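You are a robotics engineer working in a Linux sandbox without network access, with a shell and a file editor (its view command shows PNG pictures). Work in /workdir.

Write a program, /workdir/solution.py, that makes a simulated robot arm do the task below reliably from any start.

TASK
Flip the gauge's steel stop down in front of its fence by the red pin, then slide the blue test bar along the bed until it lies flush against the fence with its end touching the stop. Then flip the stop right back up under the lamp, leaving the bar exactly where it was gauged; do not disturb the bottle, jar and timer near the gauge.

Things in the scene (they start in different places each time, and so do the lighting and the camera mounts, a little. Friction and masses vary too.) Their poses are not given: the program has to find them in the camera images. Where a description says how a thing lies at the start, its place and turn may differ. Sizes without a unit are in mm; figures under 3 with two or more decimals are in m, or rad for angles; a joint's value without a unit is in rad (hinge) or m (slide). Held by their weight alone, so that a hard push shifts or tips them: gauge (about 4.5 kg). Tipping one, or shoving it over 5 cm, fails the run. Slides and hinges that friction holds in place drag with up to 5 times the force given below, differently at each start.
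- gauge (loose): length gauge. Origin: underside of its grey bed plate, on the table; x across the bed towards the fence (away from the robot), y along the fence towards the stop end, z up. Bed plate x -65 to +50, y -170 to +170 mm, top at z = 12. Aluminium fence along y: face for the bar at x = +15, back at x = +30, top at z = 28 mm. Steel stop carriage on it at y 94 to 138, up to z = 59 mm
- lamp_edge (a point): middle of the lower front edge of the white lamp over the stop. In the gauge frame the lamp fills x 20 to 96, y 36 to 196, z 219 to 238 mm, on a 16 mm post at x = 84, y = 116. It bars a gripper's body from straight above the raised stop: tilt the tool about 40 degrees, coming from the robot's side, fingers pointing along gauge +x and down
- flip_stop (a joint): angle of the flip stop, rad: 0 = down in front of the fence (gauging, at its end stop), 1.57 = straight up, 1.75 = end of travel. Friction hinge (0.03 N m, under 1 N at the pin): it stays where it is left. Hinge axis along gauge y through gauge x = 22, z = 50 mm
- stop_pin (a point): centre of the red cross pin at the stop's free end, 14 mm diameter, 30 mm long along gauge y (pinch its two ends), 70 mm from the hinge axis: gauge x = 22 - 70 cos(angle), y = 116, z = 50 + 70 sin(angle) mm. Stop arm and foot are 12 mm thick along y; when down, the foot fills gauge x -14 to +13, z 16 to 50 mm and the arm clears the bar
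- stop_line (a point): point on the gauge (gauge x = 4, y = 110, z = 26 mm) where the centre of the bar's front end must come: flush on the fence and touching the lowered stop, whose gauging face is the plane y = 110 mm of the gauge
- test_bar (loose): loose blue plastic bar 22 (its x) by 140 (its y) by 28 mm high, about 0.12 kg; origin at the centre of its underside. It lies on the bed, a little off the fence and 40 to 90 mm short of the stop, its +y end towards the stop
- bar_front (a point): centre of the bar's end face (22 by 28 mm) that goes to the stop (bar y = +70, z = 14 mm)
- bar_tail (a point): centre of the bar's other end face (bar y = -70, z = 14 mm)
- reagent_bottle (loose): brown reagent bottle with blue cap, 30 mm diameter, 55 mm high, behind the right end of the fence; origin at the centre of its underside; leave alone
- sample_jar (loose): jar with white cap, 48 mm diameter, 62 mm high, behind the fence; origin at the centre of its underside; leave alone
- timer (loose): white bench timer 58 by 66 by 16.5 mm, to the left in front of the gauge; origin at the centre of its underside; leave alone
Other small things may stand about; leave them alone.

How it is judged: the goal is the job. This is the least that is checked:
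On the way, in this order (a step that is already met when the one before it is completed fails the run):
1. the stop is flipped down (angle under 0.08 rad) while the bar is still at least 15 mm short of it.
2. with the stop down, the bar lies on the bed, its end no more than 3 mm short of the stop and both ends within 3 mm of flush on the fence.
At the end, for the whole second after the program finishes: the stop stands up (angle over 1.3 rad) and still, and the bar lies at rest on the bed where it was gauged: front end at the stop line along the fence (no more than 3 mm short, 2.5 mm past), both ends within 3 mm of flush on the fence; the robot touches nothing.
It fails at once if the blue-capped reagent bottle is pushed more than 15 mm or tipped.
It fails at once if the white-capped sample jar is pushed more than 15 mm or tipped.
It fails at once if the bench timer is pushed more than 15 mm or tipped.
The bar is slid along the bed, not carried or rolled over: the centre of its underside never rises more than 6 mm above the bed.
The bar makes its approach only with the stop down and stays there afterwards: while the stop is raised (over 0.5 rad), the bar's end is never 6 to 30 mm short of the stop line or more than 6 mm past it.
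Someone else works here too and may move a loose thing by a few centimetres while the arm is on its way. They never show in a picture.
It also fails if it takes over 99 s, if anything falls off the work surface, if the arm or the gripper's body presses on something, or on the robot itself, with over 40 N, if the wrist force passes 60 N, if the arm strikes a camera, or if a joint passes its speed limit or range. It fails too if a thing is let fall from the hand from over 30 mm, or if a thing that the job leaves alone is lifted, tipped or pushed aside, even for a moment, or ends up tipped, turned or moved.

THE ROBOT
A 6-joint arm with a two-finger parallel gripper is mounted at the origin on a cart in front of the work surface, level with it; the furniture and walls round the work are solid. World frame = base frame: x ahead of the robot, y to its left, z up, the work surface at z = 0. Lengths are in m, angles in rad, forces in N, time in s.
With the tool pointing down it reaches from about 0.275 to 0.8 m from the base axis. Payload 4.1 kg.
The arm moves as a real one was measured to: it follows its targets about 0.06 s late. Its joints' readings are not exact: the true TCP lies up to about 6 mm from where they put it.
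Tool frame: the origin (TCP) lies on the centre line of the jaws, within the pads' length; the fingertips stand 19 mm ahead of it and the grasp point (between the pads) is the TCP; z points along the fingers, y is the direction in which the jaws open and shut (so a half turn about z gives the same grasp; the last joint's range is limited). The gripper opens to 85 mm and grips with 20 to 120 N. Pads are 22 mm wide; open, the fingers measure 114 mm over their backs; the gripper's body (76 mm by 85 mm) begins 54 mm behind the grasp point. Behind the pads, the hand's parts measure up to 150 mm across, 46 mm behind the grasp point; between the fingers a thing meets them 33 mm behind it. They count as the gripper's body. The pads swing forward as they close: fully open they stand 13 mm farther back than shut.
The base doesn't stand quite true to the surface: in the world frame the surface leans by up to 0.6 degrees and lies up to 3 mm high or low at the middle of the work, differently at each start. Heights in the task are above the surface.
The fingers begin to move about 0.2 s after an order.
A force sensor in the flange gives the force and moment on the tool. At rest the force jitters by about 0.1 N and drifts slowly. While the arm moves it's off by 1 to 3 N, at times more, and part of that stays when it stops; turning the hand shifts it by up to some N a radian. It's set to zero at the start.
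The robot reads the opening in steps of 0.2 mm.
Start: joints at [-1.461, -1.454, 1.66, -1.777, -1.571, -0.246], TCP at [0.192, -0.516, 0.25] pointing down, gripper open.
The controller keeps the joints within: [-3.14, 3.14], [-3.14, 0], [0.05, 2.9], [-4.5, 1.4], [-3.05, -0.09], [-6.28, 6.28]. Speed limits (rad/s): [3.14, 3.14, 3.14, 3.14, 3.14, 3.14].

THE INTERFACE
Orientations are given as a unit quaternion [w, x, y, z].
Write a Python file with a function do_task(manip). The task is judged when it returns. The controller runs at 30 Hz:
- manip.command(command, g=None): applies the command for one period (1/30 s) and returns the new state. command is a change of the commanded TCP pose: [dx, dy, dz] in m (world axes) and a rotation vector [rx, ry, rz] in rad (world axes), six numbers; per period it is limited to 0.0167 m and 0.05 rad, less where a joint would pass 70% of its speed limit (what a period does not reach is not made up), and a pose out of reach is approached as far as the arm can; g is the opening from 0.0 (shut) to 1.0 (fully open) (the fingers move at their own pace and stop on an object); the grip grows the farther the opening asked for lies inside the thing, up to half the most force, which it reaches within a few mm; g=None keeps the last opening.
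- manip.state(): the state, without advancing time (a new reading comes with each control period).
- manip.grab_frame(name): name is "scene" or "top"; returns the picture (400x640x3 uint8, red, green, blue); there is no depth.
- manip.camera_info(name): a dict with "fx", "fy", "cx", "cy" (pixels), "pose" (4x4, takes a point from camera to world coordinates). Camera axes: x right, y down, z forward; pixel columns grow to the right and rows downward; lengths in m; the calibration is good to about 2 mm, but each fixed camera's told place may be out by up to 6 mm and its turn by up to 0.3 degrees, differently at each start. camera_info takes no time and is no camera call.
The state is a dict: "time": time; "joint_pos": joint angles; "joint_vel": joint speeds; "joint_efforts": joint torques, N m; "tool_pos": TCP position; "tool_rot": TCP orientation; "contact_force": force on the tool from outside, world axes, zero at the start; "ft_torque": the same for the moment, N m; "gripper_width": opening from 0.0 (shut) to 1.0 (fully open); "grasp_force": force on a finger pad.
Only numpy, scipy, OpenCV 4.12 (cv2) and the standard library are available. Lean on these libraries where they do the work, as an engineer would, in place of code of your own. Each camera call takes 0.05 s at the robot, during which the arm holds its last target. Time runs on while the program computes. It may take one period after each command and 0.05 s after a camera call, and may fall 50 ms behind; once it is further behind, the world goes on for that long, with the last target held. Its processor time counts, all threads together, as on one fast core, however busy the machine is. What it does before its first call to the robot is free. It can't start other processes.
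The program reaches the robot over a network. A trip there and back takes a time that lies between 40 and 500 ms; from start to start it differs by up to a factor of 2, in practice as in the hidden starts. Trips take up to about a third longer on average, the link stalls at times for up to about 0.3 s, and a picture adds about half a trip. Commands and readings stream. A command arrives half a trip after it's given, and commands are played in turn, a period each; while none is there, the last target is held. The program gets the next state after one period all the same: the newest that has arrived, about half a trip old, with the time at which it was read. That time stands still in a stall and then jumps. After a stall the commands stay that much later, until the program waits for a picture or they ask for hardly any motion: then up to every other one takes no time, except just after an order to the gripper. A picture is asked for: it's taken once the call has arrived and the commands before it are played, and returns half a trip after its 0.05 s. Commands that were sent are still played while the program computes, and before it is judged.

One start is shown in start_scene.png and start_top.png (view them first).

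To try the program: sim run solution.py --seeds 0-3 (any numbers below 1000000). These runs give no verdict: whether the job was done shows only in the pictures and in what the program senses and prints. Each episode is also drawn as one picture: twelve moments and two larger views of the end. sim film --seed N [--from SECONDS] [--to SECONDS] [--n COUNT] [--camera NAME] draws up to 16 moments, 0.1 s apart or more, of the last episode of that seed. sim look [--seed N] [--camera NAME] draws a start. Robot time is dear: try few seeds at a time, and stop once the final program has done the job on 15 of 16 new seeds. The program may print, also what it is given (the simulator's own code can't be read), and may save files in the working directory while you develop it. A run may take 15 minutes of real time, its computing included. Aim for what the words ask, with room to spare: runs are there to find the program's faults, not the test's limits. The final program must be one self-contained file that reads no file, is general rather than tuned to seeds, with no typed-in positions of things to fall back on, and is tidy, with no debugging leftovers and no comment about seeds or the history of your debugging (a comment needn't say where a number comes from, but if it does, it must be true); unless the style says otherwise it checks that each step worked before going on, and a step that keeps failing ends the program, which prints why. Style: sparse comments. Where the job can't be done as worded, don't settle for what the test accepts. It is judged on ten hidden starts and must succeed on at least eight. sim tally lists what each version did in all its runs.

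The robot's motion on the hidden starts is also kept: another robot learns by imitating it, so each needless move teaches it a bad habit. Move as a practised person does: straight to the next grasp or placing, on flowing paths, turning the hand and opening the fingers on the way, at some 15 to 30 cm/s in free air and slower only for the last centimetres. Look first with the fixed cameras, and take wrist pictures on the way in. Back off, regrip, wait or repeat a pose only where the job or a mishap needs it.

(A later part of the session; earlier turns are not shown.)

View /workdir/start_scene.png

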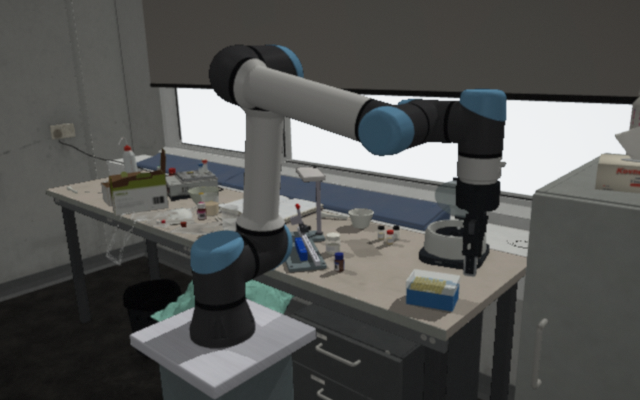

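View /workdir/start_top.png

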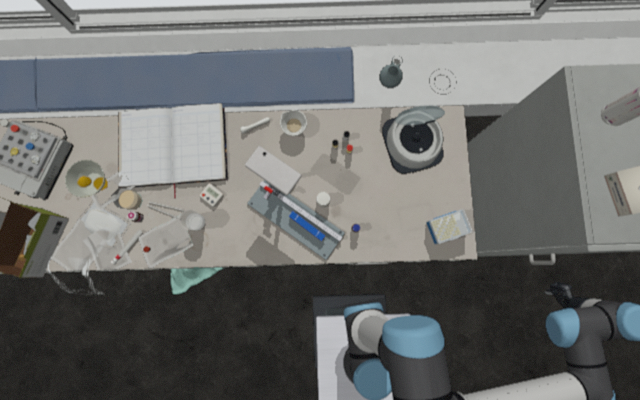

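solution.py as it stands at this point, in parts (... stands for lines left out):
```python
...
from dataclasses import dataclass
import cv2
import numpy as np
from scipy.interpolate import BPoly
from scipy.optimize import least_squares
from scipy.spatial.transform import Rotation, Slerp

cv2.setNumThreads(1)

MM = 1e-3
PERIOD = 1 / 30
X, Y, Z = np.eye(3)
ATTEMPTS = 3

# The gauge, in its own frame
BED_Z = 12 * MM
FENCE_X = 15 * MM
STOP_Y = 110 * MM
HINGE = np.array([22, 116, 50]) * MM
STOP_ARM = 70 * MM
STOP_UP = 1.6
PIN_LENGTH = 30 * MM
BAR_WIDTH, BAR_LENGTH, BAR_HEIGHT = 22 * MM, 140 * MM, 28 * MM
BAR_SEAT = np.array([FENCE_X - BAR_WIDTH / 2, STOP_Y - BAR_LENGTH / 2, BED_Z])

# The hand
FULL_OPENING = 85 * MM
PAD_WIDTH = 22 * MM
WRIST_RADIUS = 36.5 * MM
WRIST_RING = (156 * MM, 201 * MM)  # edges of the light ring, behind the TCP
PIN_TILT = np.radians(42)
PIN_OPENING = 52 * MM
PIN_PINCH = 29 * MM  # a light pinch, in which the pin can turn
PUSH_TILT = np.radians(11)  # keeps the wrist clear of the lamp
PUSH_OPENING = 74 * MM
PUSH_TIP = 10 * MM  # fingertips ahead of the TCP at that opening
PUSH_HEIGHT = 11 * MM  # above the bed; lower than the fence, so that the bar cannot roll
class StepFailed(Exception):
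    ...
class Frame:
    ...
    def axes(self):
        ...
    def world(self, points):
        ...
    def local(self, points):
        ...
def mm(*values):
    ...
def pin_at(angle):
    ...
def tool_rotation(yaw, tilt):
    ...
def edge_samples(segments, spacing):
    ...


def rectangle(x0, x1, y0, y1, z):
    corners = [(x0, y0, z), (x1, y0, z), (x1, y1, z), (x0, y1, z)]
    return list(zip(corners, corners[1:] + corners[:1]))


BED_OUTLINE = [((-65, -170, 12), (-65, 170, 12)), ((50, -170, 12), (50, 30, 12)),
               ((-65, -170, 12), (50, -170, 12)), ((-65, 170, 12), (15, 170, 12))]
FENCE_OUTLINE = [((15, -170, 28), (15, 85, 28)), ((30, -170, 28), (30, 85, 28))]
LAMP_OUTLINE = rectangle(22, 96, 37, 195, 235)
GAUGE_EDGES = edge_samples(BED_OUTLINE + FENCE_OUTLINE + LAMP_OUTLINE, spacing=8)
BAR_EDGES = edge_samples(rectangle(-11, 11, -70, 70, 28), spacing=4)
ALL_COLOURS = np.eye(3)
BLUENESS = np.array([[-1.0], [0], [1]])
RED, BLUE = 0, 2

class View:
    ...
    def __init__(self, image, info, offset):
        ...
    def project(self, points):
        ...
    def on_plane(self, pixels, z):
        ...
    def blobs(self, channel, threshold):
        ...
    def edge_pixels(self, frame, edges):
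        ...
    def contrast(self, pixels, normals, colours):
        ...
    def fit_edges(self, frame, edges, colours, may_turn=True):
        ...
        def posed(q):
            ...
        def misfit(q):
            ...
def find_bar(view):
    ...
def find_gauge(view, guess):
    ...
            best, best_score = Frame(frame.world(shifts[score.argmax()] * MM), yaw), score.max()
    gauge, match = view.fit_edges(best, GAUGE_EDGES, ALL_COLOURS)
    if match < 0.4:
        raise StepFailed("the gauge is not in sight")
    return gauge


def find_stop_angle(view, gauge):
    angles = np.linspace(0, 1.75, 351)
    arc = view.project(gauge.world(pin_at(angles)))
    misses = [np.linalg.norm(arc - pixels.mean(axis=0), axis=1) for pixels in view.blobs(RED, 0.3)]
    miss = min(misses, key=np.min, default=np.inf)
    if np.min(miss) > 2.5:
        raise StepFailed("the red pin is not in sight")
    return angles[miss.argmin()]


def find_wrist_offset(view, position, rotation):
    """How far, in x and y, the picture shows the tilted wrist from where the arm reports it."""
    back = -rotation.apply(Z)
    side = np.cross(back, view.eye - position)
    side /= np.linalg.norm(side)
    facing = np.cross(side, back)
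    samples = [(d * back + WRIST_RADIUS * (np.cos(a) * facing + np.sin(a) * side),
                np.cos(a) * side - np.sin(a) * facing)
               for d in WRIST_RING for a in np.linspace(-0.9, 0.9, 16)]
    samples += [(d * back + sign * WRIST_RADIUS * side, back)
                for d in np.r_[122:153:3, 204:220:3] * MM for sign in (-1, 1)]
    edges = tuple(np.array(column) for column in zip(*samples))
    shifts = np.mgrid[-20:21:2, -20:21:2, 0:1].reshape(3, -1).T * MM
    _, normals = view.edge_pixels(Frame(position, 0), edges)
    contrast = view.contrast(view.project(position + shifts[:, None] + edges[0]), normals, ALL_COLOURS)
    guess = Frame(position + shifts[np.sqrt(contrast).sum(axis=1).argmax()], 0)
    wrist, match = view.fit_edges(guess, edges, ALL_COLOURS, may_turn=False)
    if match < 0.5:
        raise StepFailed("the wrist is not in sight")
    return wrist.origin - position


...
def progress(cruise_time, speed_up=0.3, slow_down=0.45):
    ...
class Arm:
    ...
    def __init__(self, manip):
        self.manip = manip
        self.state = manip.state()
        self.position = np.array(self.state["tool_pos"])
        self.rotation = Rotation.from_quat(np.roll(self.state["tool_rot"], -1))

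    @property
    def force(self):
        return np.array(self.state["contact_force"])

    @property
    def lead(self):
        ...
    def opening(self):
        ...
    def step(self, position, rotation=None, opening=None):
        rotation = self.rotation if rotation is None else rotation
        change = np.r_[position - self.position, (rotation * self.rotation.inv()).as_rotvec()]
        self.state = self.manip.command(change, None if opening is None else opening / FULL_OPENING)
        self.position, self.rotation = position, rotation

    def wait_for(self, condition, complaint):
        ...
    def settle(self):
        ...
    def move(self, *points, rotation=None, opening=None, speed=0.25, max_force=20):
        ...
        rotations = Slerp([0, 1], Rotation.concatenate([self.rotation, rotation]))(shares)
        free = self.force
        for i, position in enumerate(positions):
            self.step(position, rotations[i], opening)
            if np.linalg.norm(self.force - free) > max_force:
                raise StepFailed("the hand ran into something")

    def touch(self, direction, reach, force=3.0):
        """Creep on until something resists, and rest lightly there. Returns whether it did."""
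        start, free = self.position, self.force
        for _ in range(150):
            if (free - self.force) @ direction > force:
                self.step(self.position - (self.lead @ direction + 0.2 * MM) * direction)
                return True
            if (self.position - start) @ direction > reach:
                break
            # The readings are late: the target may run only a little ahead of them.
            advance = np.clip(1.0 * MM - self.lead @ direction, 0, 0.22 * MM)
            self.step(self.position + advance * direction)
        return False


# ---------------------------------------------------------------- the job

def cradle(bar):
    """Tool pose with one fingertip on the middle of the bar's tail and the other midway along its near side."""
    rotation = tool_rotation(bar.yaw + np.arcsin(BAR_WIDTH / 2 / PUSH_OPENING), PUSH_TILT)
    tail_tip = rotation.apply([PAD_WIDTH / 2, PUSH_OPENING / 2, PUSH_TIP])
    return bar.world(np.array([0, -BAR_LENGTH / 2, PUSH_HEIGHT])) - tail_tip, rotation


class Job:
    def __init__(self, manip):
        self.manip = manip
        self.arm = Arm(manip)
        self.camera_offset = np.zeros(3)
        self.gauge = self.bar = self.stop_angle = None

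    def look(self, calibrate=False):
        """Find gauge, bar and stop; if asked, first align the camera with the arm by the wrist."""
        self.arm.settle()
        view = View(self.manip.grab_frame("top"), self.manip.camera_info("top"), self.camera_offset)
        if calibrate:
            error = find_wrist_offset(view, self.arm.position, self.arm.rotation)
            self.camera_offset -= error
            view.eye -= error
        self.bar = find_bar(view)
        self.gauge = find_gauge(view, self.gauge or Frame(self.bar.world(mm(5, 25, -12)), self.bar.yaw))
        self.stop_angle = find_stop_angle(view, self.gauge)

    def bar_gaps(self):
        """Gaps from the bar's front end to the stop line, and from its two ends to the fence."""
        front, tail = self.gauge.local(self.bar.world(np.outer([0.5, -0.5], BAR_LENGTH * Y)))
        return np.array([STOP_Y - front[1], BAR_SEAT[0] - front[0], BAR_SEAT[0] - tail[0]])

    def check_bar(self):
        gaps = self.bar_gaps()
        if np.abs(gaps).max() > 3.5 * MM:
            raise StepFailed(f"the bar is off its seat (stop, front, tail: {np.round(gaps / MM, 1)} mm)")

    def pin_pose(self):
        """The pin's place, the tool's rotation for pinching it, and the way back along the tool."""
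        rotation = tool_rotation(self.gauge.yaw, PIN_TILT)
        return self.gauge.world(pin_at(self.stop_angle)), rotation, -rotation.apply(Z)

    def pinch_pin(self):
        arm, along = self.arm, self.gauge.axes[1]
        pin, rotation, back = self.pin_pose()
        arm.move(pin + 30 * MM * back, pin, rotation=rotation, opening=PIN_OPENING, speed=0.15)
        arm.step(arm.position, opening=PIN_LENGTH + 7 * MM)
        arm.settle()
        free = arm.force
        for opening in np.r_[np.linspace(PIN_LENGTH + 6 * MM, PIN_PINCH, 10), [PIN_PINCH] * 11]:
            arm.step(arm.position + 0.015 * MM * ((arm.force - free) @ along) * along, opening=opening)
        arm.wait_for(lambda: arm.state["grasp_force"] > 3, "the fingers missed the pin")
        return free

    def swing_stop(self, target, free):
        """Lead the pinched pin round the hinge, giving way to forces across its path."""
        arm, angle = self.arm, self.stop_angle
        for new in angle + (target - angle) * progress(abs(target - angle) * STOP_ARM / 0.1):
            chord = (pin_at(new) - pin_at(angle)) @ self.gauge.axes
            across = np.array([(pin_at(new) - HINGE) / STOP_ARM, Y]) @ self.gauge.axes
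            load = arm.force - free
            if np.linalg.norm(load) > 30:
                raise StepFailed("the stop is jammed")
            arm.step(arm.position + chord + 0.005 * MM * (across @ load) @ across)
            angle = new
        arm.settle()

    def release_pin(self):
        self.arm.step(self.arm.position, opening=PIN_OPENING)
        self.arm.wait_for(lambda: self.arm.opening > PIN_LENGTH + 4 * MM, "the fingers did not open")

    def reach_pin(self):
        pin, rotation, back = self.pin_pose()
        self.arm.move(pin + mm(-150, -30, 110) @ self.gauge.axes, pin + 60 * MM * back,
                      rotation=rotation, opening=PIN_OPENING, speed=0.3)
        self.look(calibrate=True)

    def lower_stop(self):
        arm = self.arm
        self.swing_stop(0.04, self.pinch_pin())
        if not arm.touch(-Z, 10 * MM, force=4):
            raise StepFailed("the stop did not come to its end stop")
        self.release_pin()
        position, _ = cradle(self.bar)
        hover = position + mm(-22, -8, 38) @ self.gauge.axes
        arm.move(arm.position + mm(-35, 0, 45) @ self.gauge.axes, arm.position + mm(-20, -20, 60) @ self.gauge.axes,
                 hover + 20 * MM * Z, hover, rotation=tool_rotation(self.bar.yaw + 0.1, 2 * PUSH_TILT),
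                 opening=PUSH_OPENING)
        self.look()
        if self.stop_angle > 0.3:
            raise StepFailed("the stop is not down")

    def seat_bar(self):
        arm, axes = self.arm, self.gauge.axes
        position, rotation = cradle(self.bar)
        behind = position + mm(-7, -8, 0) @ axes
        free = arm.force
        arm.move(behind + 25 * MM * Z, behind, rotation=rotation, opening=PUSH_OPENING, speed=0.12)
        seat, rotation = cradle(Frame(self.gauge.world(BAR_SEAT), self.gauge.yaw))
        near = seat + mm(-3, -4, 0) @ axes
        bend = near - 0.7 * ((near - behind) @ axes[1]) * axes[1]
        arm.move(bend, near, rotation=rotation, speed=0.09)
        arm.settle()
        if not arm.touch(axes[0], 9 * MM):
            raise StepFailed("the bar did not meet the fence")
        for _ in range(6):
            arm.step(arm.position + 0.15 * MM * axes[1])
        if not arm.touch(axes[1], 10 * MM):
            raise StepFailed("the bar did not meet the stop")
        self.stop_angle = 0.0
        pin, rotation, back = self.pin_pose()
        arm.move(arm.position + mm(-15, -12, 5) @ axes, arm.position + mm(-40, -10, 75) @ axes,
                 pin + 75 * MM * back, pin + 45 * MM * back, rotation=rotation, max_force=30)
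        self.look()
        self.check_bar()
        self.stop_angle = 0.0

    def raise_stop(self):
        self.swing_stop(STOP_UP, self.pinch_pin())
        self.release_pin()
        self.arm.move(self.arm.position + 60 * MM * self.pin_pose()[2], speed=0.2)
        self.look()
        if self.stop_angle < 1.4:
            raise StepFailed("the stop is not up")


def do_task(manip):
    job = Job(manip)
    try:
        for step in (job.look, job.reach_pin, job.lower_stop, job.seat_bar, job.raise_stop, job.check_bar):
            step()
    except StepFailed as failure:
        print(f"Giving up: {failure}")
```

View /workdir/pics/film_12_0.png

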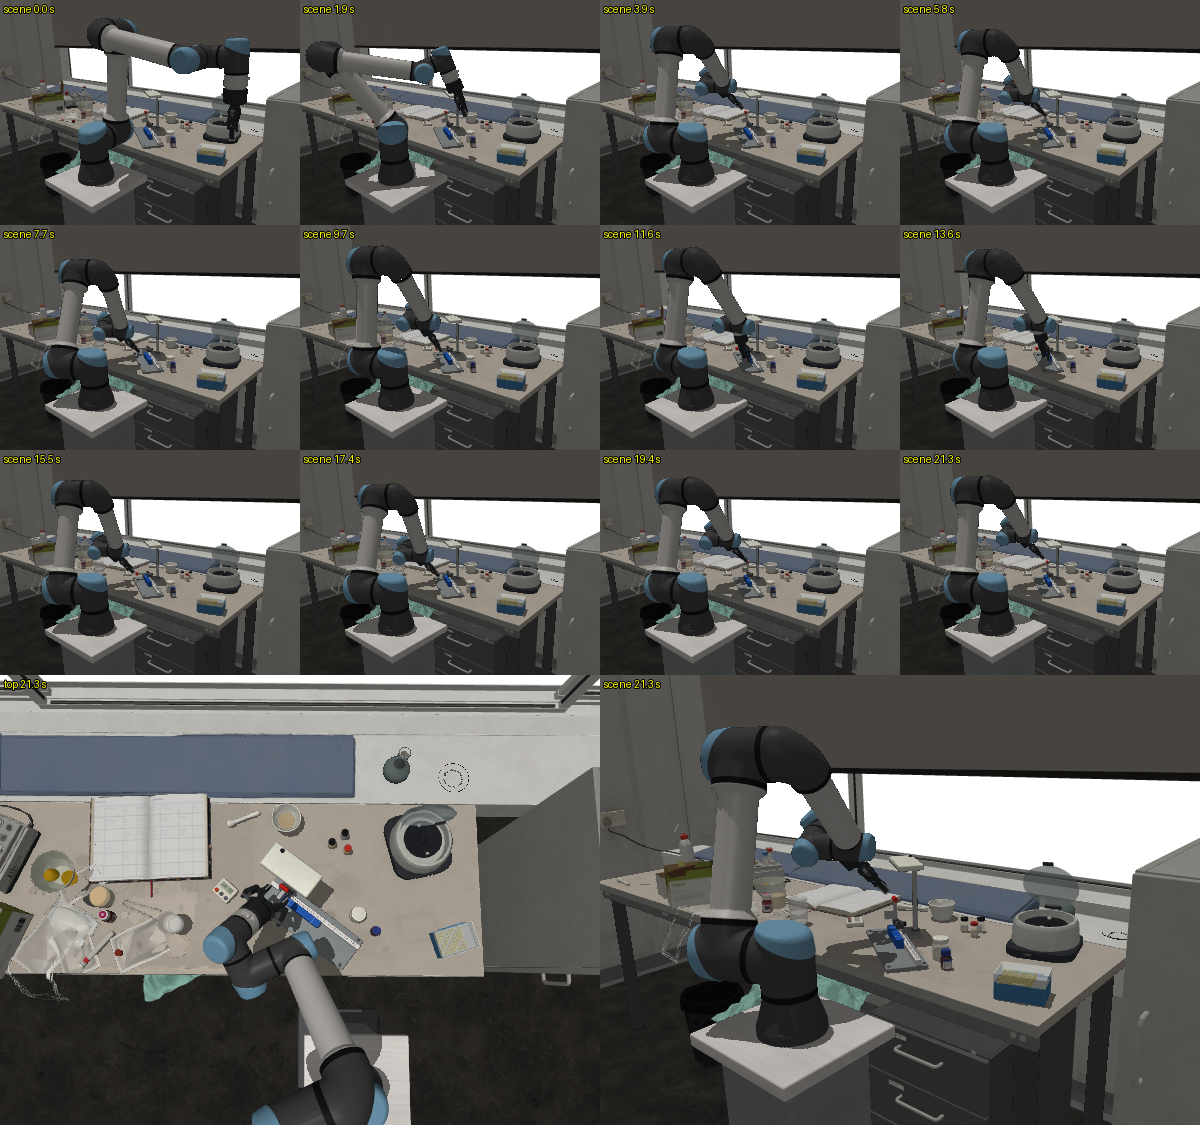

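```bash
cd /workdir; python3 - <<'E'
s=open('solution.py').read()
def between(a,b,new):
    global s
    i=s.index(a); j=s.index(b,i) if b else len(s); s=s[:i]+new+s[j:]
s=s.replace("PIN_LENGTH = 30 * MM\n","PIN_LENGTH, PIN_DIAMETER = 30 * MM, 14 * MM\nLAMP_EDGE = np.array([20, 116, 219]) * MM\n")
s=s.replace("STOP_UP = 1.6\n","STOP_UP = 1.62\n")
between("def find_stop_angle","def find_wrist_offset",'''def find_pin(view, gauge):
    """The stop's angle, and how far along the fence the pin shows from where this gauge frame puts it."""
    angles = np.linspace(0, 1.75, 351)
    pins = pin_at(angles)
    lamp_x = gauge.local(view.on_plane(view.project(gauge.world(LAMP_EDGE)), HINGE[2] + STOP_ARM))[0]
    hidden = np.clip(pins[:, 0] + PIN_DIAMETER / 2 - lamp_x, 0, PIN_DIAMETER)
    arc = view.project(gauge.world(pins - np.outer(hidden / 2, X)))
    for pixels in sorted(view.blobs(RED, 0.3), key=len, reverse=True):
        miss = np.linalg.norm(arc - pixels.mean(axis=0), axis=1)
        best = miss.argmin()
        if miss[best] < 2.5:
            return angles[best], gauge.local(view.on_plane(pixels.mean(axis=0), pins[best, 2]))[1] - HINGE[1]
    behind_lamp = hidden > 0.65 * PIN_DIAMETER
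    if not behind_lamp.any():
        raise StepFailed("the red pin is not in sight")
    return angles[behind_lamp][0], 0.0


''')
s=s.replace('''        self.state = self.manip.command(change, None if opening is None else opening / FULL_OPENING)
        self.position, self.rotation = position, rotation
''','''        state = self.manip.command(change, None if opening is None else opening / FULL_OPENING)
        self.fresh = state["time"] > self.state["time"]
        self.state, self.position, self.rotation = state, position, rotation
''')
between("        self.state = manip.state()","    @property\n    def force",'''        self.state = manip.state()
        self.fresh = True
        self.adopt_reading()

    def adopt_reading(self):
        self.position = np.array(self.state["tool_pos"])
        self.rotation = Rotation.from_quat(np.roll(self.state["tool_rot"], -1))

''')
between("    def touch(","# ---------------------------------------------------------------- the job",'''    def touch(self, direction, complaint, force=3.0):
        """Creep on for up to a centimetre until something resists, and rest lightly against it."""
        start, free = self.position, self.force @ direction
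        for _ in range(150):
            if free - self.force @ direction > force:
                self.step(self.position - (self.lead @ direction + 0.2 * MM) * direction)
                return
            if (self.position - start) @ direction > 11 * MM:
                break
            # The readings are late: the target may run only a little ahead of them.
            advance = np.clip(1.3 * MM - self.lead @ direction, 0, 0.3 * MM)
            self.step(self.position + advance * direction)
        raise StepFailed(complaint)


''')
between("class Job:",None,'''class Job:
    def __init__(self, manip):
        self.manip = manip
        self.arm = Arm(manip)
        self.camera_offset = np.zeros(3)
        self.push_lift = 0.0
        self.gauge = self.bar = self.stop_angle = None
        self.lowered = self.seated = False

    def look(self, calibrate=False):
        """Find gauge, bar and stop; if asked, first align the camera with the arm by the wrist."""
        self.arm.settle()
        view = View(self.manip.grab_frame("top"), self.manip.camera_info("top"), self.camera_offset)
        if calibrate:
            error = find_wrist_offset(view, self.arm.position, self.arm.rotation)
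            self.camera_offset -= error
            view.eye -= error
        bar = find_bar(view)
        gauge = find_gauge(view, Frame(bar.world(mm(5, 5, -12)), bar.yaw))
        self.stop_angle, pin_shift = find_pin(view, gauge)
        self.gauge, self.bar = Frame(gauge.world(pin_shift / 2 * Y), gauge.yaw), bar

    def bar_gaps(self):
        """Gaps from the bar's front end to the stop line, and from its two ends to the fence."""
        front, tail = self.gauge.local(self.bar.world(np.outer([0.5, -0.5], BAR_LENGTH * Y)))
        return np.array([STOP_Y - front[1], BAR_SEAT[0] - front[0], BAR_SEAT[0] - tail[0]])

    def check_bar(self):
        gaps = self.bar_gaps()
        if np.abs(gaps).max() > 3.5 * MM:
            self.seated = False
            raise StepFailed(f"the bar is off its seat (stop, front, tail: {np.round(gaps / MM, 1)} mm)")

    def check_stop_down(self):
        """From above, small angles all look alike: the exact one is known from feeling the end stop."""
        if self.stop_angle > 0.35:
            self.lowered = False
            raise StepFailed("the stop is not down")
        self.stop_angle = 0.0

    def pin_pose(self):
        """The pin's place, the tool's rotation for pinching it, and the way back along the tool."""
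        rotation = tool_rotation(self.gauge.yaw, PIN_TILT)
        return self.gauge.world(pin_at(self.stop_angle)), rotation, -rotation.apply(Z)

    def pinch_pin(self):
        """Close on the pin's ends, letting it centre the hand. Returns the force read with the hand free."""
        arm, along = self.arm, self.gauge.axes[1]
        pin, rotation, back = self.pin_pose()
        if np.linalg.norm(np.cross(arm.position - pin, back)) > 15 * MM:  # the gauge has been moved
            arm.move(pin + 60 * MM * back, pin + 40 * MM * back, rotation=rotation, opening=PIN_OPENING)
        arm.move(pin + 35 * MM * back, pin + 25 * MM * back, pin, rotation=rotation, opening=PIN_OPENING, speed=0.15)
        arm.step(arm.position, opening=PIN_LENGTH + 7 * MM)
        arm.settle()
        free = arm.force
        for opening in np.r_[np.linspace(PIN_LENGTH + 6 * MM, PIN_PINCH, 10), [PIN_PINCH] * 10]:
            give = 0.02 * MM * arm.fresh * ((arm.force - free) @ along)
            arm.step(arm.position + give * along, opening=opening)
        arm.wait_for(lambda: arm.state["grasp_force"] > 8, "the fingers missed the pin")
        return free

    def swing_stop(self, target, free):
        """Lead the pinched pin round the hinge, giving way to forces across its path."""
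        arm, angle = self.arm, self.stop_angle
        for new in angle + (target - angle) * progress(abs(target - angle) * STOP_ARM / 0.1):
            chord = (pin_at(new) - pin_at(angle)) @ self.gauge.axes
            across = np.array([(pin_at(new) - HINGE) / STOP_ARM, Y]) @ self.gauge.axes
            load = arm.force - free
            if np.linalg.norm(load) > 30:
                raise StepFailed("the stop is jammed")
            arm.step(arm.position + chord + 0.007 * MM * arm.fresh * (across @ load) @ across)
            angle = new
        arm.wait_for(lambda: np.linalg.norm(arm.lead) < 1.5 * MM, "the stop is jammed")

    def release_pin(self):
        self.arm.step(self.arm.position, opening=PIN_OPENING)
        self.arm.wait_for(lambda: self.arm.opening > PIN_LENGTH + MM, "the fingers did not open")

    def lower_stop(self):
        arm = self.arm
        pin, rotation, back = self.pin_pose()
        hover = pin + 60 * MM * back
        bend = hover + np.linalg.norm(hover - arm.position) * np.array([-0.13, -0.03, 0.08]) @ self.gauge.axes
        arm.move(bend, hover, rotation=rotation, opening=PIN_OPENING, speed=0.3)
        self.look(calibrate=True)
        free = self.pinch_pin()
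        self.swing_stop(0.02, free)
        if (arm.force - free)[2] < 13:
            arm.touch(-Z, "the stop did not come to its end stop", force=4)
        # The hand is now centred on the pin, which shows what is left of the camera's error along the fence.
        self.camera_offset += (self.gauge.local(arm.position) - HINGE)[1] * self.gauge.axes[1]
        self.release_pin()
        self.lowered = True

    def seat_bar(self):
        arm, axes = self.arm, self.gauge.axes
        hover = cradle(self.bar)[0] + mm(-22, -8, 38) @ axes
        leaning = tool_rotation(self.bar.yaw + 0.1, 2 * PUSH_TILT)  # leaves the bar in the camera's sight
        arm.move(arm.position + mm(-35, 0, 45) @ axes, arm.position + mm(-20, -20, 60) @ axes,
                 hover + 20 * MM * Z, hover, rotation=leaning, opening=PUSH_OPENING)
        self.look()
        self.check_stop_down()
        free = arm.force
        try:
            self.push_bar()
        except StepFailed:
            if (arm.force - free)[2] > 10:  # the fingertips are on the bed
                self.push_lift += 3 * MM
            raise
        self.seated = True

    def push_bar(self):
        arm, axes, lift = self.arm, self.gauge.axes, self.push_lift * Z
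        start, rotation = cradle(self.bar)
        behind = start + mm(-7, -8, 0) @ axes + lift
        arm.move(behind + 30 * MM * Z, behind + 20 * MM * Z, behind, rotation=rotation, speed=0.12)
        seat, rotation = cradle(Frame(self.gauge.world(BAR_SEAT), self.gauge.yaw))
        near = seat + mm(-2.5, -3, 0) @ axes + lift
        bend = near - 0.7 * ((near - behind) @ axes[1]) * axes[1]
        arm.move(bend, near, rotation=rotation, speed=0.1)
        arm.settle()
        arm.touch(axes[0], "the bar did not meet the fence")
        arm.touch(axes[1], "the bar did not meet the stop", force=4)

    def raise_stop(self):
        arm, axes = self.arm, self.gauge.axes
        if self.lowered:
            pin, rotation, back = self.pin_pose()
            arm.move(arm.position + mm(-15, -12, 5) @ axes, arm.position + mm(-40, -10, 75) @ axes,
                     pin + 75 * MM * back, pin + 45 * MM * back, rotation=rotation, max_force=30)
            self.look()
            self.check_stop_down()
        self.check_bar()
        free = self.pinch_pin()
        self.lowered = False
        self.swing_stop(STOP_UP, free)
        self.release_pin()
        arm.move(arm.position - 60 * MM * arm.rotation.apply(Z), speed=0.2)
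        self.look()
        if self.stop_angle < 1.42:
            raise StepFailed("the stop is not up")

    def back_off(self):
        """After a mishap: let go and withdraw to where the camera sees the whole gauge."""
        arm = self.arm
        if arm.opening < PIN_OPENING - 5 * MM:
            self.release_pin()
        x, y, z = self.gauge.local(arm.position)
        clear = self.gauge.world(np.array([min(x, -70 * MM), y, max(z, 130 * MM)]))
        if np.linalg.norm(clear - arm.position) > 5 * MM:
            arm.move(arm.position - 50 * MM * arm.rotation.apply(Z), clear,
                     rotation=self.pin_pose()[1], speed=0.15, max_force=np.inf)
        for _ in range(20):
            arm.step(arm.position)
        arm.adopt_reading()

    def work(self):
        """Do whatever is left of the job."""
        self.look()
        if not self.seated:
            if not self.lowered:
                self.lower_stop()
            self.seat_bar()
        if self.stop_angle < 1.42:
            self.raise_stop()
        self.check_bar()


def do_task(manip):
    job = Job(manip)
    for attempt in range(ATTEMPTS):
        try:
            if attempt and job.gauge:
                job.back_off()
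            job.work()
        except StepFailed as failure:
            print(f"Attempt {attempt + 1} failed: {failure}.")
        else:
            print("The bar is gauged and the stop is up.")
            return
    print("Giving up.")
''')
s=s.replace("STOP_UP = 1.62\n","STOP_UP, STOP_UP_ENOUGH = 1.62, 1.42\n").replace("< 1.42:","< STOP_UP_ENOUGH:").replace("ATTEMPTS = 3","ATTEMPTS = 4")
open('solution.py','w').write(s)
E
sed -i "s/print('   touch',r,/print('   touch',/" wrap.txt
cat solution.py wrap.txt > dev.py; sim run dev.py --seeds 1-7
```

```text
seed 1: ran (19.87 s, 0.21 s of it while the program computed)
  peaks (forces smoothed over 0.04 s; joint_speed as a share of its limit): {'wrist_N': 14.75, 'joint_speed': 0.41}
  printed:
    t=0.2 gauge [533.5 222.3] -19.92 stop 1.65 gaps [68.5 11.4 12.5] cam [0. 0.]
    t=4.0 gauge [533.6 222.6] -19.99 stop 1.65 gaps [68.9 11.4 12.4] cam [ 3.7 -3.9]
       touch after 4.0
    t=9.9 gauge [533.6 222.3] -19.90 stop 0.04 gaps [68.7 11.6 12.7] cam [ 3.6 -4. ]
       touch after 2.7
       touch after 4.1
    t=14.3 gauge [533.5 222.3] -19.96 stop 0.00 gaps [0.3 0.7 1.7] cam [ 3.6 -4. ]
    t=18.5 gauge [533.6 222.4] -20.01 stop 1.57 gaps [0.4 1.  1.7] cam [ 3.6 -4. ]
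    The bar is gauged and the stop is up.
    data/r_3737_1681.pkl
seed 2: ran (18.97 s, 0.21 s of it while the program computed)
  peaks (forces smoothed over 0.04 s; joint_speed as a share of its limit): {'wrist_N': 12.65, 'joint_speed': 0.4}
  printed:
    t=0.2 gauge [505.3 154.5] -35.47 stop 1.53 gaps [52.6  5.6 10.9] cam [0. 0.]
    t=3.8 gauge [505.6 154.3] -35.51 stop 1.53 gaps [52.7  6.5 11.4] cam [-5.1  0.3]
       touch after 2.5
    t=9.1 gauge [505.6 154.7] -35.52 stop 0.12 gaps [53.3  5.8 11.2] cam [-4.3  1.4]
       touch after 2.4
       touch after 4.0
    t=13.4 gauge [505.9 154.6] -35.58 stop 0.07 gaps [ 0.4 -0.3  0.9] cam [-4.3  1.4]
    t=17.6 gauge [505.3 154. ] -35.45 stop 1.59 gaps [-1.3 -0.7  1. ] cam [-4.3  1.4]
    The bar is gauged and the stop is up.
    data/r_3454_1495.pkl
seed 3: ran (21.27 s)
  peaks (forces smoothed over 0.04 s; joint_speed as a share of its limit): {'wrist_N': 13.2, 'joint_speed': 0.36}
  printed:
    t=0.1 gauge [562.2 107.4] -25.89 stop 1.45 gaps [66.6 10.8 15.7] cam [0. 0.]
    t=3.6 gauge [562.4 107.4] -25.99 stop 1.44 gaps [66.8 11.1 15.7] cam [0.  6.2]
       touch after 2.1
    t=9.2 gauge [561.9 106.8] -25.82 stop 0.18 gaps [67.  10.9 16.1] cam [1.1 8.5]
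       touch after 3.2
       touch after 4.6
    t=14.1 gauge [561.7 106.9] -25.98 stop 0.17 gaps [-0.8 -1.3  0.8] cam [1.1 8.5]
    Attempt 1 failed: the bar is not in sight.
    t=19.9 gauge [561.8 106.8] -25.98 stop 1.60 gaps [-1.2 -1.2  0.9] cam [1.1 8.5]
    The bar is gauged and the stop is up.
    data/r_3487_1551.pkl
seed 4: ran (21.73 s, 0.05 s of it while the program computed)
  peaks (forces smoothed over 0.04 s; joint_speed as a share of its limit): {'wrist_N': 13.44, 'joint_speed': 0.37}
  printed:
    t=0.1 gauge [539.5 108.6] -28.00 stop 1.57 gaps [72.2  5.7  6. ] cam [0. 0.]
    t=3.6 gauge [539.8 108.6] -28.18 stop 1.56 gaps [72.2  6.   5.9] cam [5.3 1.4]
       touch after 3.0
    t=9.7 gauge [539.4 107.9] -27.88 stop 0.14 gaps [71.8  5.8  6.5] cam [5.6 1.8]
       touch after 3.8
       touch after 4.7
    t=14.5 gauge [539.5 107.9] -28.13 stop 0.09 gaps [-0.2 -0.2  0.9] cam [5.6 1.8]
    Attempt 1 failed: the bar is not in sight.
    t=20.4 gauge [539.4 107.6] -28.19 stop 1.59 gaps [-0.7 -0.1  1. ] cam [5.6 1.8]
    The bar is gauged and the stop is up.
    data/r_3724_1680.pkl
seed 5: ran (22.13 s, 0.15 s of it while the program computed)
  peaks (forces smoothed over 0.04 s; joint_speed as a share of its limit): {'wrist_N': 14.52, 'joint_speed': 0.39}
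  printed:
    t=0.1 gauge [512.2 123.9] -33.13 stop 1.53 gaps [45.3  7.5  5.6] cam [0. 0.]
    t=4.0 gauge [512.1 123.6] -33.12 stop 1.53 gaps [45.1  7.7  5.6] cam [0.7 2. ]
       touch after 3.1
    t=9.9 gauge [512.  123.6] -33.10 stop 0.10 gaps [45.6  7.9  5.7] cam [1.4 3.1]
       touch after 3.2
       touch after 4.5
    t=14.7 gauge [511.8 123.4] -33.16 stop 0.10 gaps [-0.1 -0.3  1.3] cam [1.4 3.1]
    Attempt 1 failed: the bar is not in sight.
    t=20.7 gauge [511.8 123.4] -33.16 stop 1.58 gaps [-0.6 -0.4  1.3] cam [1.4 3.1]
    The bar is gauged and the stop is up.
    data/r_3386_1530.pkl
seed 6: ran (20.81 s, 0.34 s of it while the program computed)
  peaks (forces smoothed over 0.04 s; joint_speed as a share of its limit): {'wrist_N': 13.6, 'joint_speed': 0.39}
  printed:
    t=0.2 gauge [539.9 215. ] -29.83 stop 1.62 gaps [58.7  4.4  7.3] cam [0. 0.]
    t=4.4 gauge [540.  214.6] -29.95 stop 1.60 gaps [58.6  4.9  7.3] cam [-0.1  4.2]
       touch after 3.9
    t=10.4 gauge [540.  214.6] -29.72 stop 0.10 gaps [58.6  4.7  7.7] cam [0.  4.4]
       touch after 1.0
       touch after 3.7
    t=15.1 gauge [540.3 215. ] -29.93 stop 0.05 gaps [ 0.8 -0.1  0.9] cam [0.  4.4]
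    t=19.4 gauge [540.2 214.6] -29.99 stop 1.58 gaps [ 0.7 -0.3  1.2] cam [0.  4.4]
    The bar is gauged and the stop is up.
    data/r_3566_1444.pkl
seed 7: ran (21.95 s, 0.06 s of it while the program computed)
  peaks (forces smoothed over 0.04 s; joint_speed as a share of its limit): {'wrist_N': 12.28, 'joint_speed': 0.37}
  printed:
    t=0.1 gauge [546.2 165.4] -28.10 stop 1.69 gaps [56.9  5.6  6.7] cam [0. 0.]
    t=4.0 gauge [546. 165.] -28.03 stop 1.69 gaps [56.7  5.5  6.8] cam [-0.7  1.9]
       touch after 2.7
    t=10.1 gauge [546.4 165.2] -28.02 stop 0.17 gaps [56.9  5.7  7.1] cam [-0.   3.1]
       touch after 1.4
       touch after 3.8
    t=14.7 gauge [546.2 165.3] -28.10 stop 0.17 gaps [-1.5 -1.1  1. ] cam [-0.   3.1]
    Attempt 1 failed: the bar is not in sight.
    t=20.6 gauge [546.  165.1] -28.06 stop 1.60 gaps [-2.2 -1.4  0.9] cam [-0.   3.1]
    The bar is gauged and the stop is up.
    data/r_3563_1645.pkl
seed 1 drawn, picture: /workdir/pics/film_19_1.png
seed 2 drawn, picture: /workdir/pics/film_19_2.png
seed 3 drawn, picture: /workdir/pics/film_19_3.png
seed 4 drawn, picture: /workdir/pics/film_19_4.png
seed 5 drawn, picture: /workdir/pics/film_19_5.png
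seed 6 drawn, picture: /workdir/pics/film_19_6.png
seed 7 drawn, picture: /workdir/pics/film_19_7.png
7 run
```

```bash
cd /workdir; cat > sh.py <<'E'
import pickle,cv2,numpy as np,sys
rows=[]
for f in sys.argv[1:]:
    D=pickle.load(open(f'data/r_{f}.pkl','rb'))
    rows.append(np.hstack([cv2.resize(i[0][140:260,235:355],None,fx=4,fy=4,interpolation=cv2.INTER_CUBIC) for i in D['im'][1:5]]))
cv2.imwrite('a.png',np.vstack(rows)[...,::-1])
E
python3 sh.py 3487_1551 3563_1645 3566_1444
```

View /workdir/a.png

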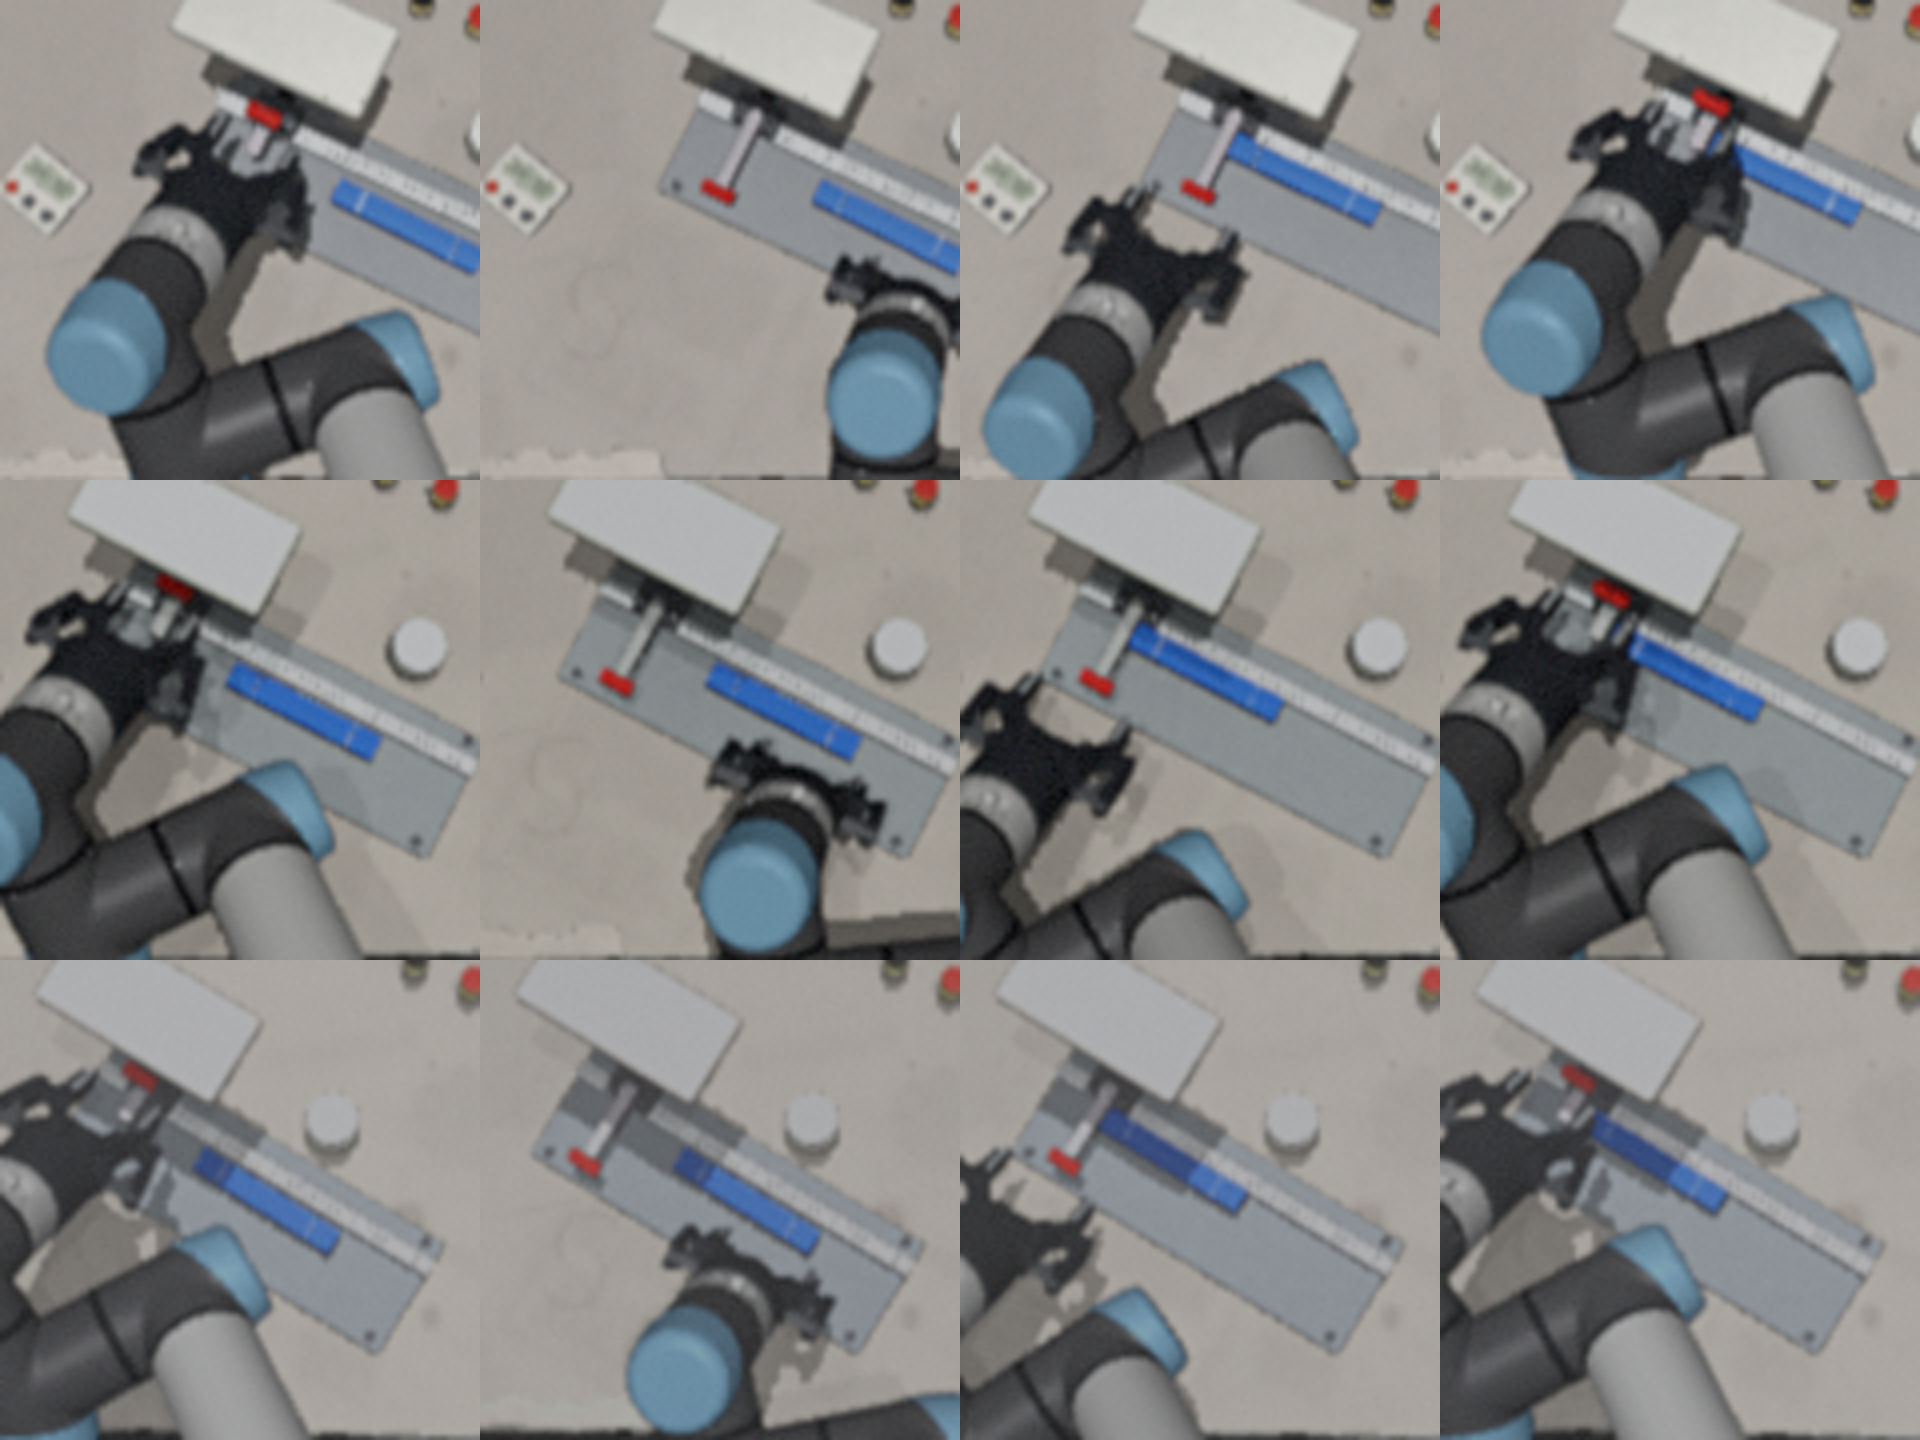

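```bash
cd /workdir; cat > a3.py <<'E'
from solution import *
import pickle,glob
np.set_printoptions(precision=1,suppress=True,linewidth=200,floatmode='fixed')
V=[]
for f in sorted(glob.glob('data/r_*')):
    D=pickle.load(open(f,'rb')); v=View(*D['im'][3][:2],0); b=find_bar(v); g=find_gauge(v,Frame(b.world(mm(5,5,-12)),b.yaw)); V.append((v,b,g))
B0=[((-65,-170,4),(-65,170,4))]+BED_OUTLINE[1:]
for name,S in dict(all=BED_OUTLINE+FENCE_OUTLINE+LAMP_OUTLINE,nolamp=BED_OUTLINE+FENCE_OUTLINE,low=B0+FENCE_OUTLINE,bed=B0,lowlamp=B0+FENCE_OUTLINE+rectangle(21,95,37,195,233)).items():
    R=[]
    for v,b,g in V:
        g,m=v.fit_edges(g,edge_samples(S,5),ALL_COLOURS)
        P=[g.local(v.on_plane(p.mean(0),.05))-pin_at(0.) for p in v.blobs(RED,.3)]; p=min(P,key=np.linalg.norm)
        fr,t=g.local(b.world(np.outer([.5,-.5],BAR_LENGTH*Y)))
        R.append(np.r_[p[:2],STOP_Y-fr[1],.004-fr[0],.004-t[0],m/10]*1e3)
    R=np.array(R); print(name,R.mean(0),R.std(0))
    if name in('all','low'):print(R)
E
python3 a3.py
```

```text
all [ 1.0  0.8 -0.1 -0.3  1.1 79.2] [0.8 0.7 0.7 0.6 0.3 8.2]
[[ 1.2  0.4  0.1 -0.3  1.4 92.9]
 [ 0.1  1.5  0.0 -0.3  1.0 76.7]
 [ 2.4  1.1 -0.6 -1.1  1.0 70.5]
 [ 1.7  2.2 -1.7 -1.2  1.0 78.2]
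 [ 0.6  0.5  0.8 -0.1  0.8 69.0]
 [ 0.6  0.7  0.0  0.3  1.2 79.6]
 [ 1.4  0.1 -0.1 -0.2  0.9 75.2]
 [ 0.0 -0.1  0.3  0.7  1.7 91.4]]
nolamp [ 0.8  0.6 -0.0 -0.1  1.3 79.3] [0.6 0.8 0.4 0.4 0.3 9.6]
low [ 0.6  0.6 -0.0  0.1  1.3 84.6] [0.6 0.8 0.4 0.4 0.3 8.4]
[[ 0.8 -0.3  0.8  0.1  1.6 98.4]
 [-0.8  1.4 -0.1  0.6  1.3 81.5]
 [ 0.4  0.0 -0.0  0.8  1.8 81.1]
 [ 0.8  0.3 -0.0 -0.2  1.5 85.9]
 [ 0.7  2.1 -0.8 -0.2  0.8 69.5]
 [ 0.7  0.9 -0.1  0.2  1.2 80.3]
 [ 1.1  0.2 -0.3  0.0  1.0 85.5]
 [ 0.9  0.2  0.3 -0.2  1.5 94.8]]
bed [ 1.5  0.6  0.0 -0.8  0.6 76.5] [ 1.0  0.8  0.5  0.7  0.7 12.9]
lowlamp [ 0.1  0.3  0.2  0.6  1.4 81.8] [0.7 0.7 0.8 0.6 0.3 7.7]
```

```bash
cd /workdir; cat > a4.py <<'E'
from solution import *
import pickle,glob
np.set_printoptions(precision=2,suppress=True,linewidth=200,floatmode='fixed')
B0=[((-65,-170,4),(-65,170,4))]+BED_OUTLINE[1:]
xs=np.arange(-80,60,.2);ys=np.arange(-180,180,.2)
y,x=np.meshgrid(ys,xs);A=[]
for f in sorted(glob.glob('data/r_*')):
    D=pickle.load(open(f,'rb')); v=View(*D['im'][3][:2],0); b=find_bar(v); g=find_gauge(v,Frame(b.world(mm(5,5,-12)),b.yaw))
    g,m=v.fit_edges(g,edge_samples(B0+FENCE_OUTLINE,5),ALL_COLOURS)
    a=cv2.remap(v.image,np.float32(v.project(g.world(np.stack([x,y,0*x+40],-1)*MM))),None,cv2.INTER_CUBIC);A.append(a)
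    bl=np.clip(a[...,2]-a[...,0]-25,0,None)*(abs(x-3)<22); k=(ys>-20)&(ys<100)
    c=(bl*x).sum(0)[k]/bl.sum(0)[k]; print(f,np.degrees(np.polyfit(ys[k],c,1)[0]).round(2),np.degrees(g.yaw-b.yaw).round(2))
a=np.mean(A,0)
for X0 in(-7,15,30,-65): a[int((X0+80)*5),::8]=(255,0,0)
cv2.imwrite('a.png',a[::-1,::-1,::-1])
E
python3 a4.py
```

View /workdir/a.png

```text
data/r_3386_1530.pkl 0.56 0.64
data/r_3454_1495.pkl 0.32 0.3
data/r_3487_1551.pkl 0.28 0.4
data/r_3563_1645.pkl 0.3 0.7
data/r_3566_1444.pkl 0.28 0.39
data/r_3622_1699.pkl 0.39 0.4
data/r_3724_1680.pkl 0.32 0.4
data/r_3737_1681.pkl 0.42 0.7
[ WARN:0@1.906] global loadsave.cpp:1063 imwrite_ Unsupported depth image for selected encoder is fallbacked to CV_8U.
```

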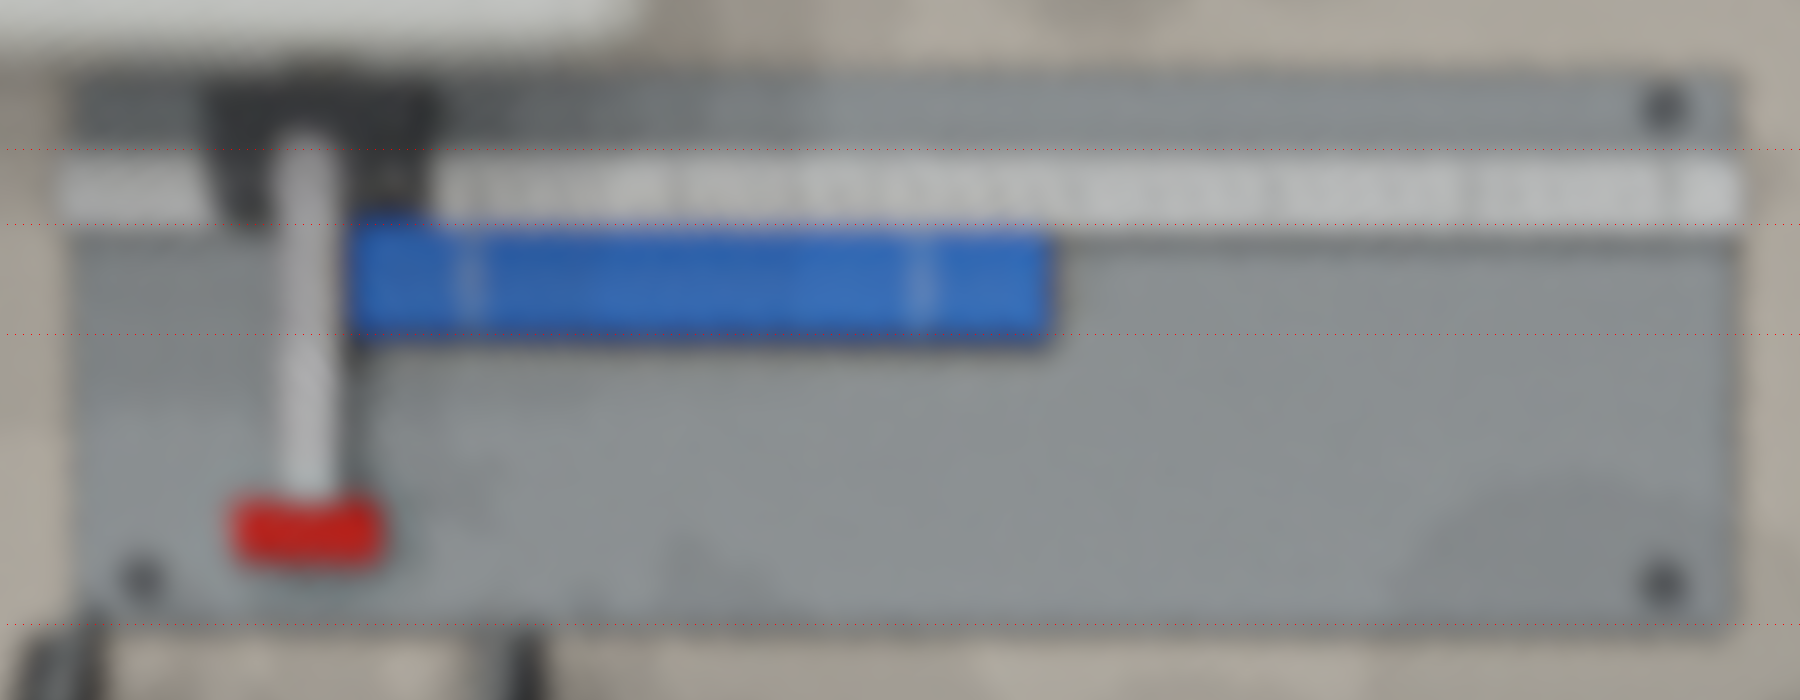

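```bash
cd /workdir; python3 - <<'E'
s=open('solution.py').read()
def rep(a,b):
    global s
    assert s.count(a)==1,a; s=s.replace(a,b)
def between(a,b,new):
    global s
    i=s.index(a); j=s.index(b,i); s=s[:i]+new+s[j:]
rep("((-65, -170, 12), (-65, 170, 12))","((-65, -170, 4), (-65, 170, 4))")
rep("rectangle(22, 96, 37, 195, 235)","rectangle(21, 95, 37, 195, 233)")
rep("mm(-2.5, -3, 0)","mm(-3.5, -2.5, 0)")
rep("arm.move(arm.position - 60 * MM * arm.rotation.apply(Z), speed=0.2)","arm.move(arm.position - 45 * MM * arm.rotation.apply(Z), arm.position + mm(-85, 0, 45) @ axes)")
between("    def look(","    def bar_gaps",'''    def picture(self):
        self.arm.settle()
        return View(self.manip.grab_frame("top"), self.manip.camera_info("top"), self.camera_offset)

    def locate_gauge(self, view, guess):
        gauge = find_gauge(view, guess)
        self.stop_angle, pin_shift = find_pin(view, gauge)
        self.gauge = Frame(gauge.world(pin_shift / 2 * Y), gauge.yaw)

    def look(self):
        """Find bar, gauge and stop."""
        view = self.picture()
        self.bar = find_bar(view)
        self.locate_gauge(view, Frame(self.bar.world(mm(5, 5, -12)), self.bar.yaw))

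    def aim(self):
        """Align the camera with the arm by the wrist, and find the gauge again in case it has been moved."""
        view, before = self.picture(), self.gauge
        error = find_wrist_offset(view, self.arm.position, self.arm.rotation)
        self.camera_offset -= error
        view.eye -= error
        self.locate_gauge(view, before)
        self.bar = Frame(self.gauge.world(before.local(self.bar.origin)), self.bar.yaw + self.gauge.yaw - before.yaw)

''')
rep("self.look(calibrate=True)","self.aim()")
open('solution.py','w').write(s)
w=open('wrap.txt').read().replace('Job.look','Job.locate_gauge').replace("j=J['j']","j=J['j']")
open('wrap.txt','w').write(w)
E
cat > f1.txt <<'E'

_l=Job.look
def _look(s):
    first=s.gauge is None; _l(s)
    if first:
        d=mm(15,-32,0)@s.gauge.axes
        s.gauge=Frame(s.gauge.origin+d,s.gauge.yaw+.08); s.bar=Frame(s.bar.origin+d,s.bar.yaw+.08)
        s.push_lift=-7*MM
Job.look=_look
E
cat > f2.txt <<'E'

_a=Job.aim
def _aim(s):
    _a(s)
    if not hasattr(s,'did'):
        s.did=1; s.gauge=Frame(s.gauge.world(mm(-26,0,26)),s.gauge.yaw)
Job.aim=_aim
E
cat solution.py f1.txt wrap.txt > d1.py; cat solution.py f2.txt wrap.txt > d2.py; sim run d1.py --seeds 0;  sim run d2.py --seeds 3
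```

```text
seed 0: ran (24.01 s, 0.32 s of it while the program computed)
  peaks (forces smoothed over 0.04 s; joint_speed as a share of its limit): {'wrist_N': 45.73, 'joint_speed': 0.44}
  printed:
    t=0.1 gauge [502.6 142.9] -37.30 stop 1.43 gaps [44.   9.4  6.2] cam [0. 0.]
    t=3.6 gauge [502.9 142.6] -37.27 stop 1.42 gaps [ 74.5  -3.3 -17.5] cam [-3.9  0.9]
       touch after 3.5
    t=9.8 gauge [502.5 142.6] -37.25 stop 0.00 gaps [44.4  9.4  6.7] cam [-3.3  1.7]
    Attempt 1 failed: the hand ran into something.
    t=12.5 gauge [502.7 142.6] -37.22 stop 0.00 gaps [44.3  9.4  6.7] cam [-3.3  1.7]
    t=13.8 gauge [502.7 142.5] -37.19 stop 0.00 gaps [44.5  9.4  6.7] cam [-3.3  1.7]
       touch after 1.8
       touch after 4.3
    t=18.2 gauge [502.7 142.5] -37.30 stop 0.00 gaps [0.2 1.1 1.8] cam [-3.3  1.7]
    t=22.7 gauge [502.7 142.4] -37.26 stop 1.57 gaps [1.1 1.1 1.9] cam [-3.3  1.7]
    The bar is gauged and the stop is up.
    data/r_3622_1699.pkl
seed 0 drawn, picture: /workdir/pics/film_20_0.png
1 run
seed 3: ran (26.16 s, 0.17 s of it while the program computed)
  peaks (forces smoothed over 0.04 s; joint_speed as a share of its limit): {'wrist_N': 12.88, 'joint_speed': 0.36}
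  printed:
    t=0.1 gauge [562.7 107.3] -26.11 stop 1.43 gaps [66.8 11.5 15.8] cam [0. 0.]
    t=3.7 gauge [562.9 107.3] -26.19 stop 1.43 gaps [72.6  9.  13.2] cam [0.1 6.3]
    Attempt 1 failed: the fingers missed the pin.
    t=9.2 gauge [562.8 107.4] -26.18 stop 1.43 gaps [67.  11.6 15.8] cam [0.1 6.3]
    t=10.1 gauge [562.6 107.1] -26.14 stop 1.43 gaps [66.6 11.5 15.8] cam [0.1 6.3]
       touch after 2.5
    t=15.8 gauge [562.4 106.7] -26.15 stop 0.12 gaps [67.3 11.6 16.1] cam [1.  8.3]
       touch after 3.5
       touch after 4.1
    t=20.5 gauge [562.2 106.6] -26.26 stop 0.12 gaps [-0.7 -0.3  1.4] cam [1.  8.3]
    t=24.8 gauge [562.2 106.6] -26.29 stop 1.59 gaps [-1.4 -0.3  1.3] cam [1.  8.3]
    The bar is gauged and the stop is up.
    data/r_3487_1551.pkl
seed 3 drawn, picture: /workdir/pics/film_21_3.png
1 run
```

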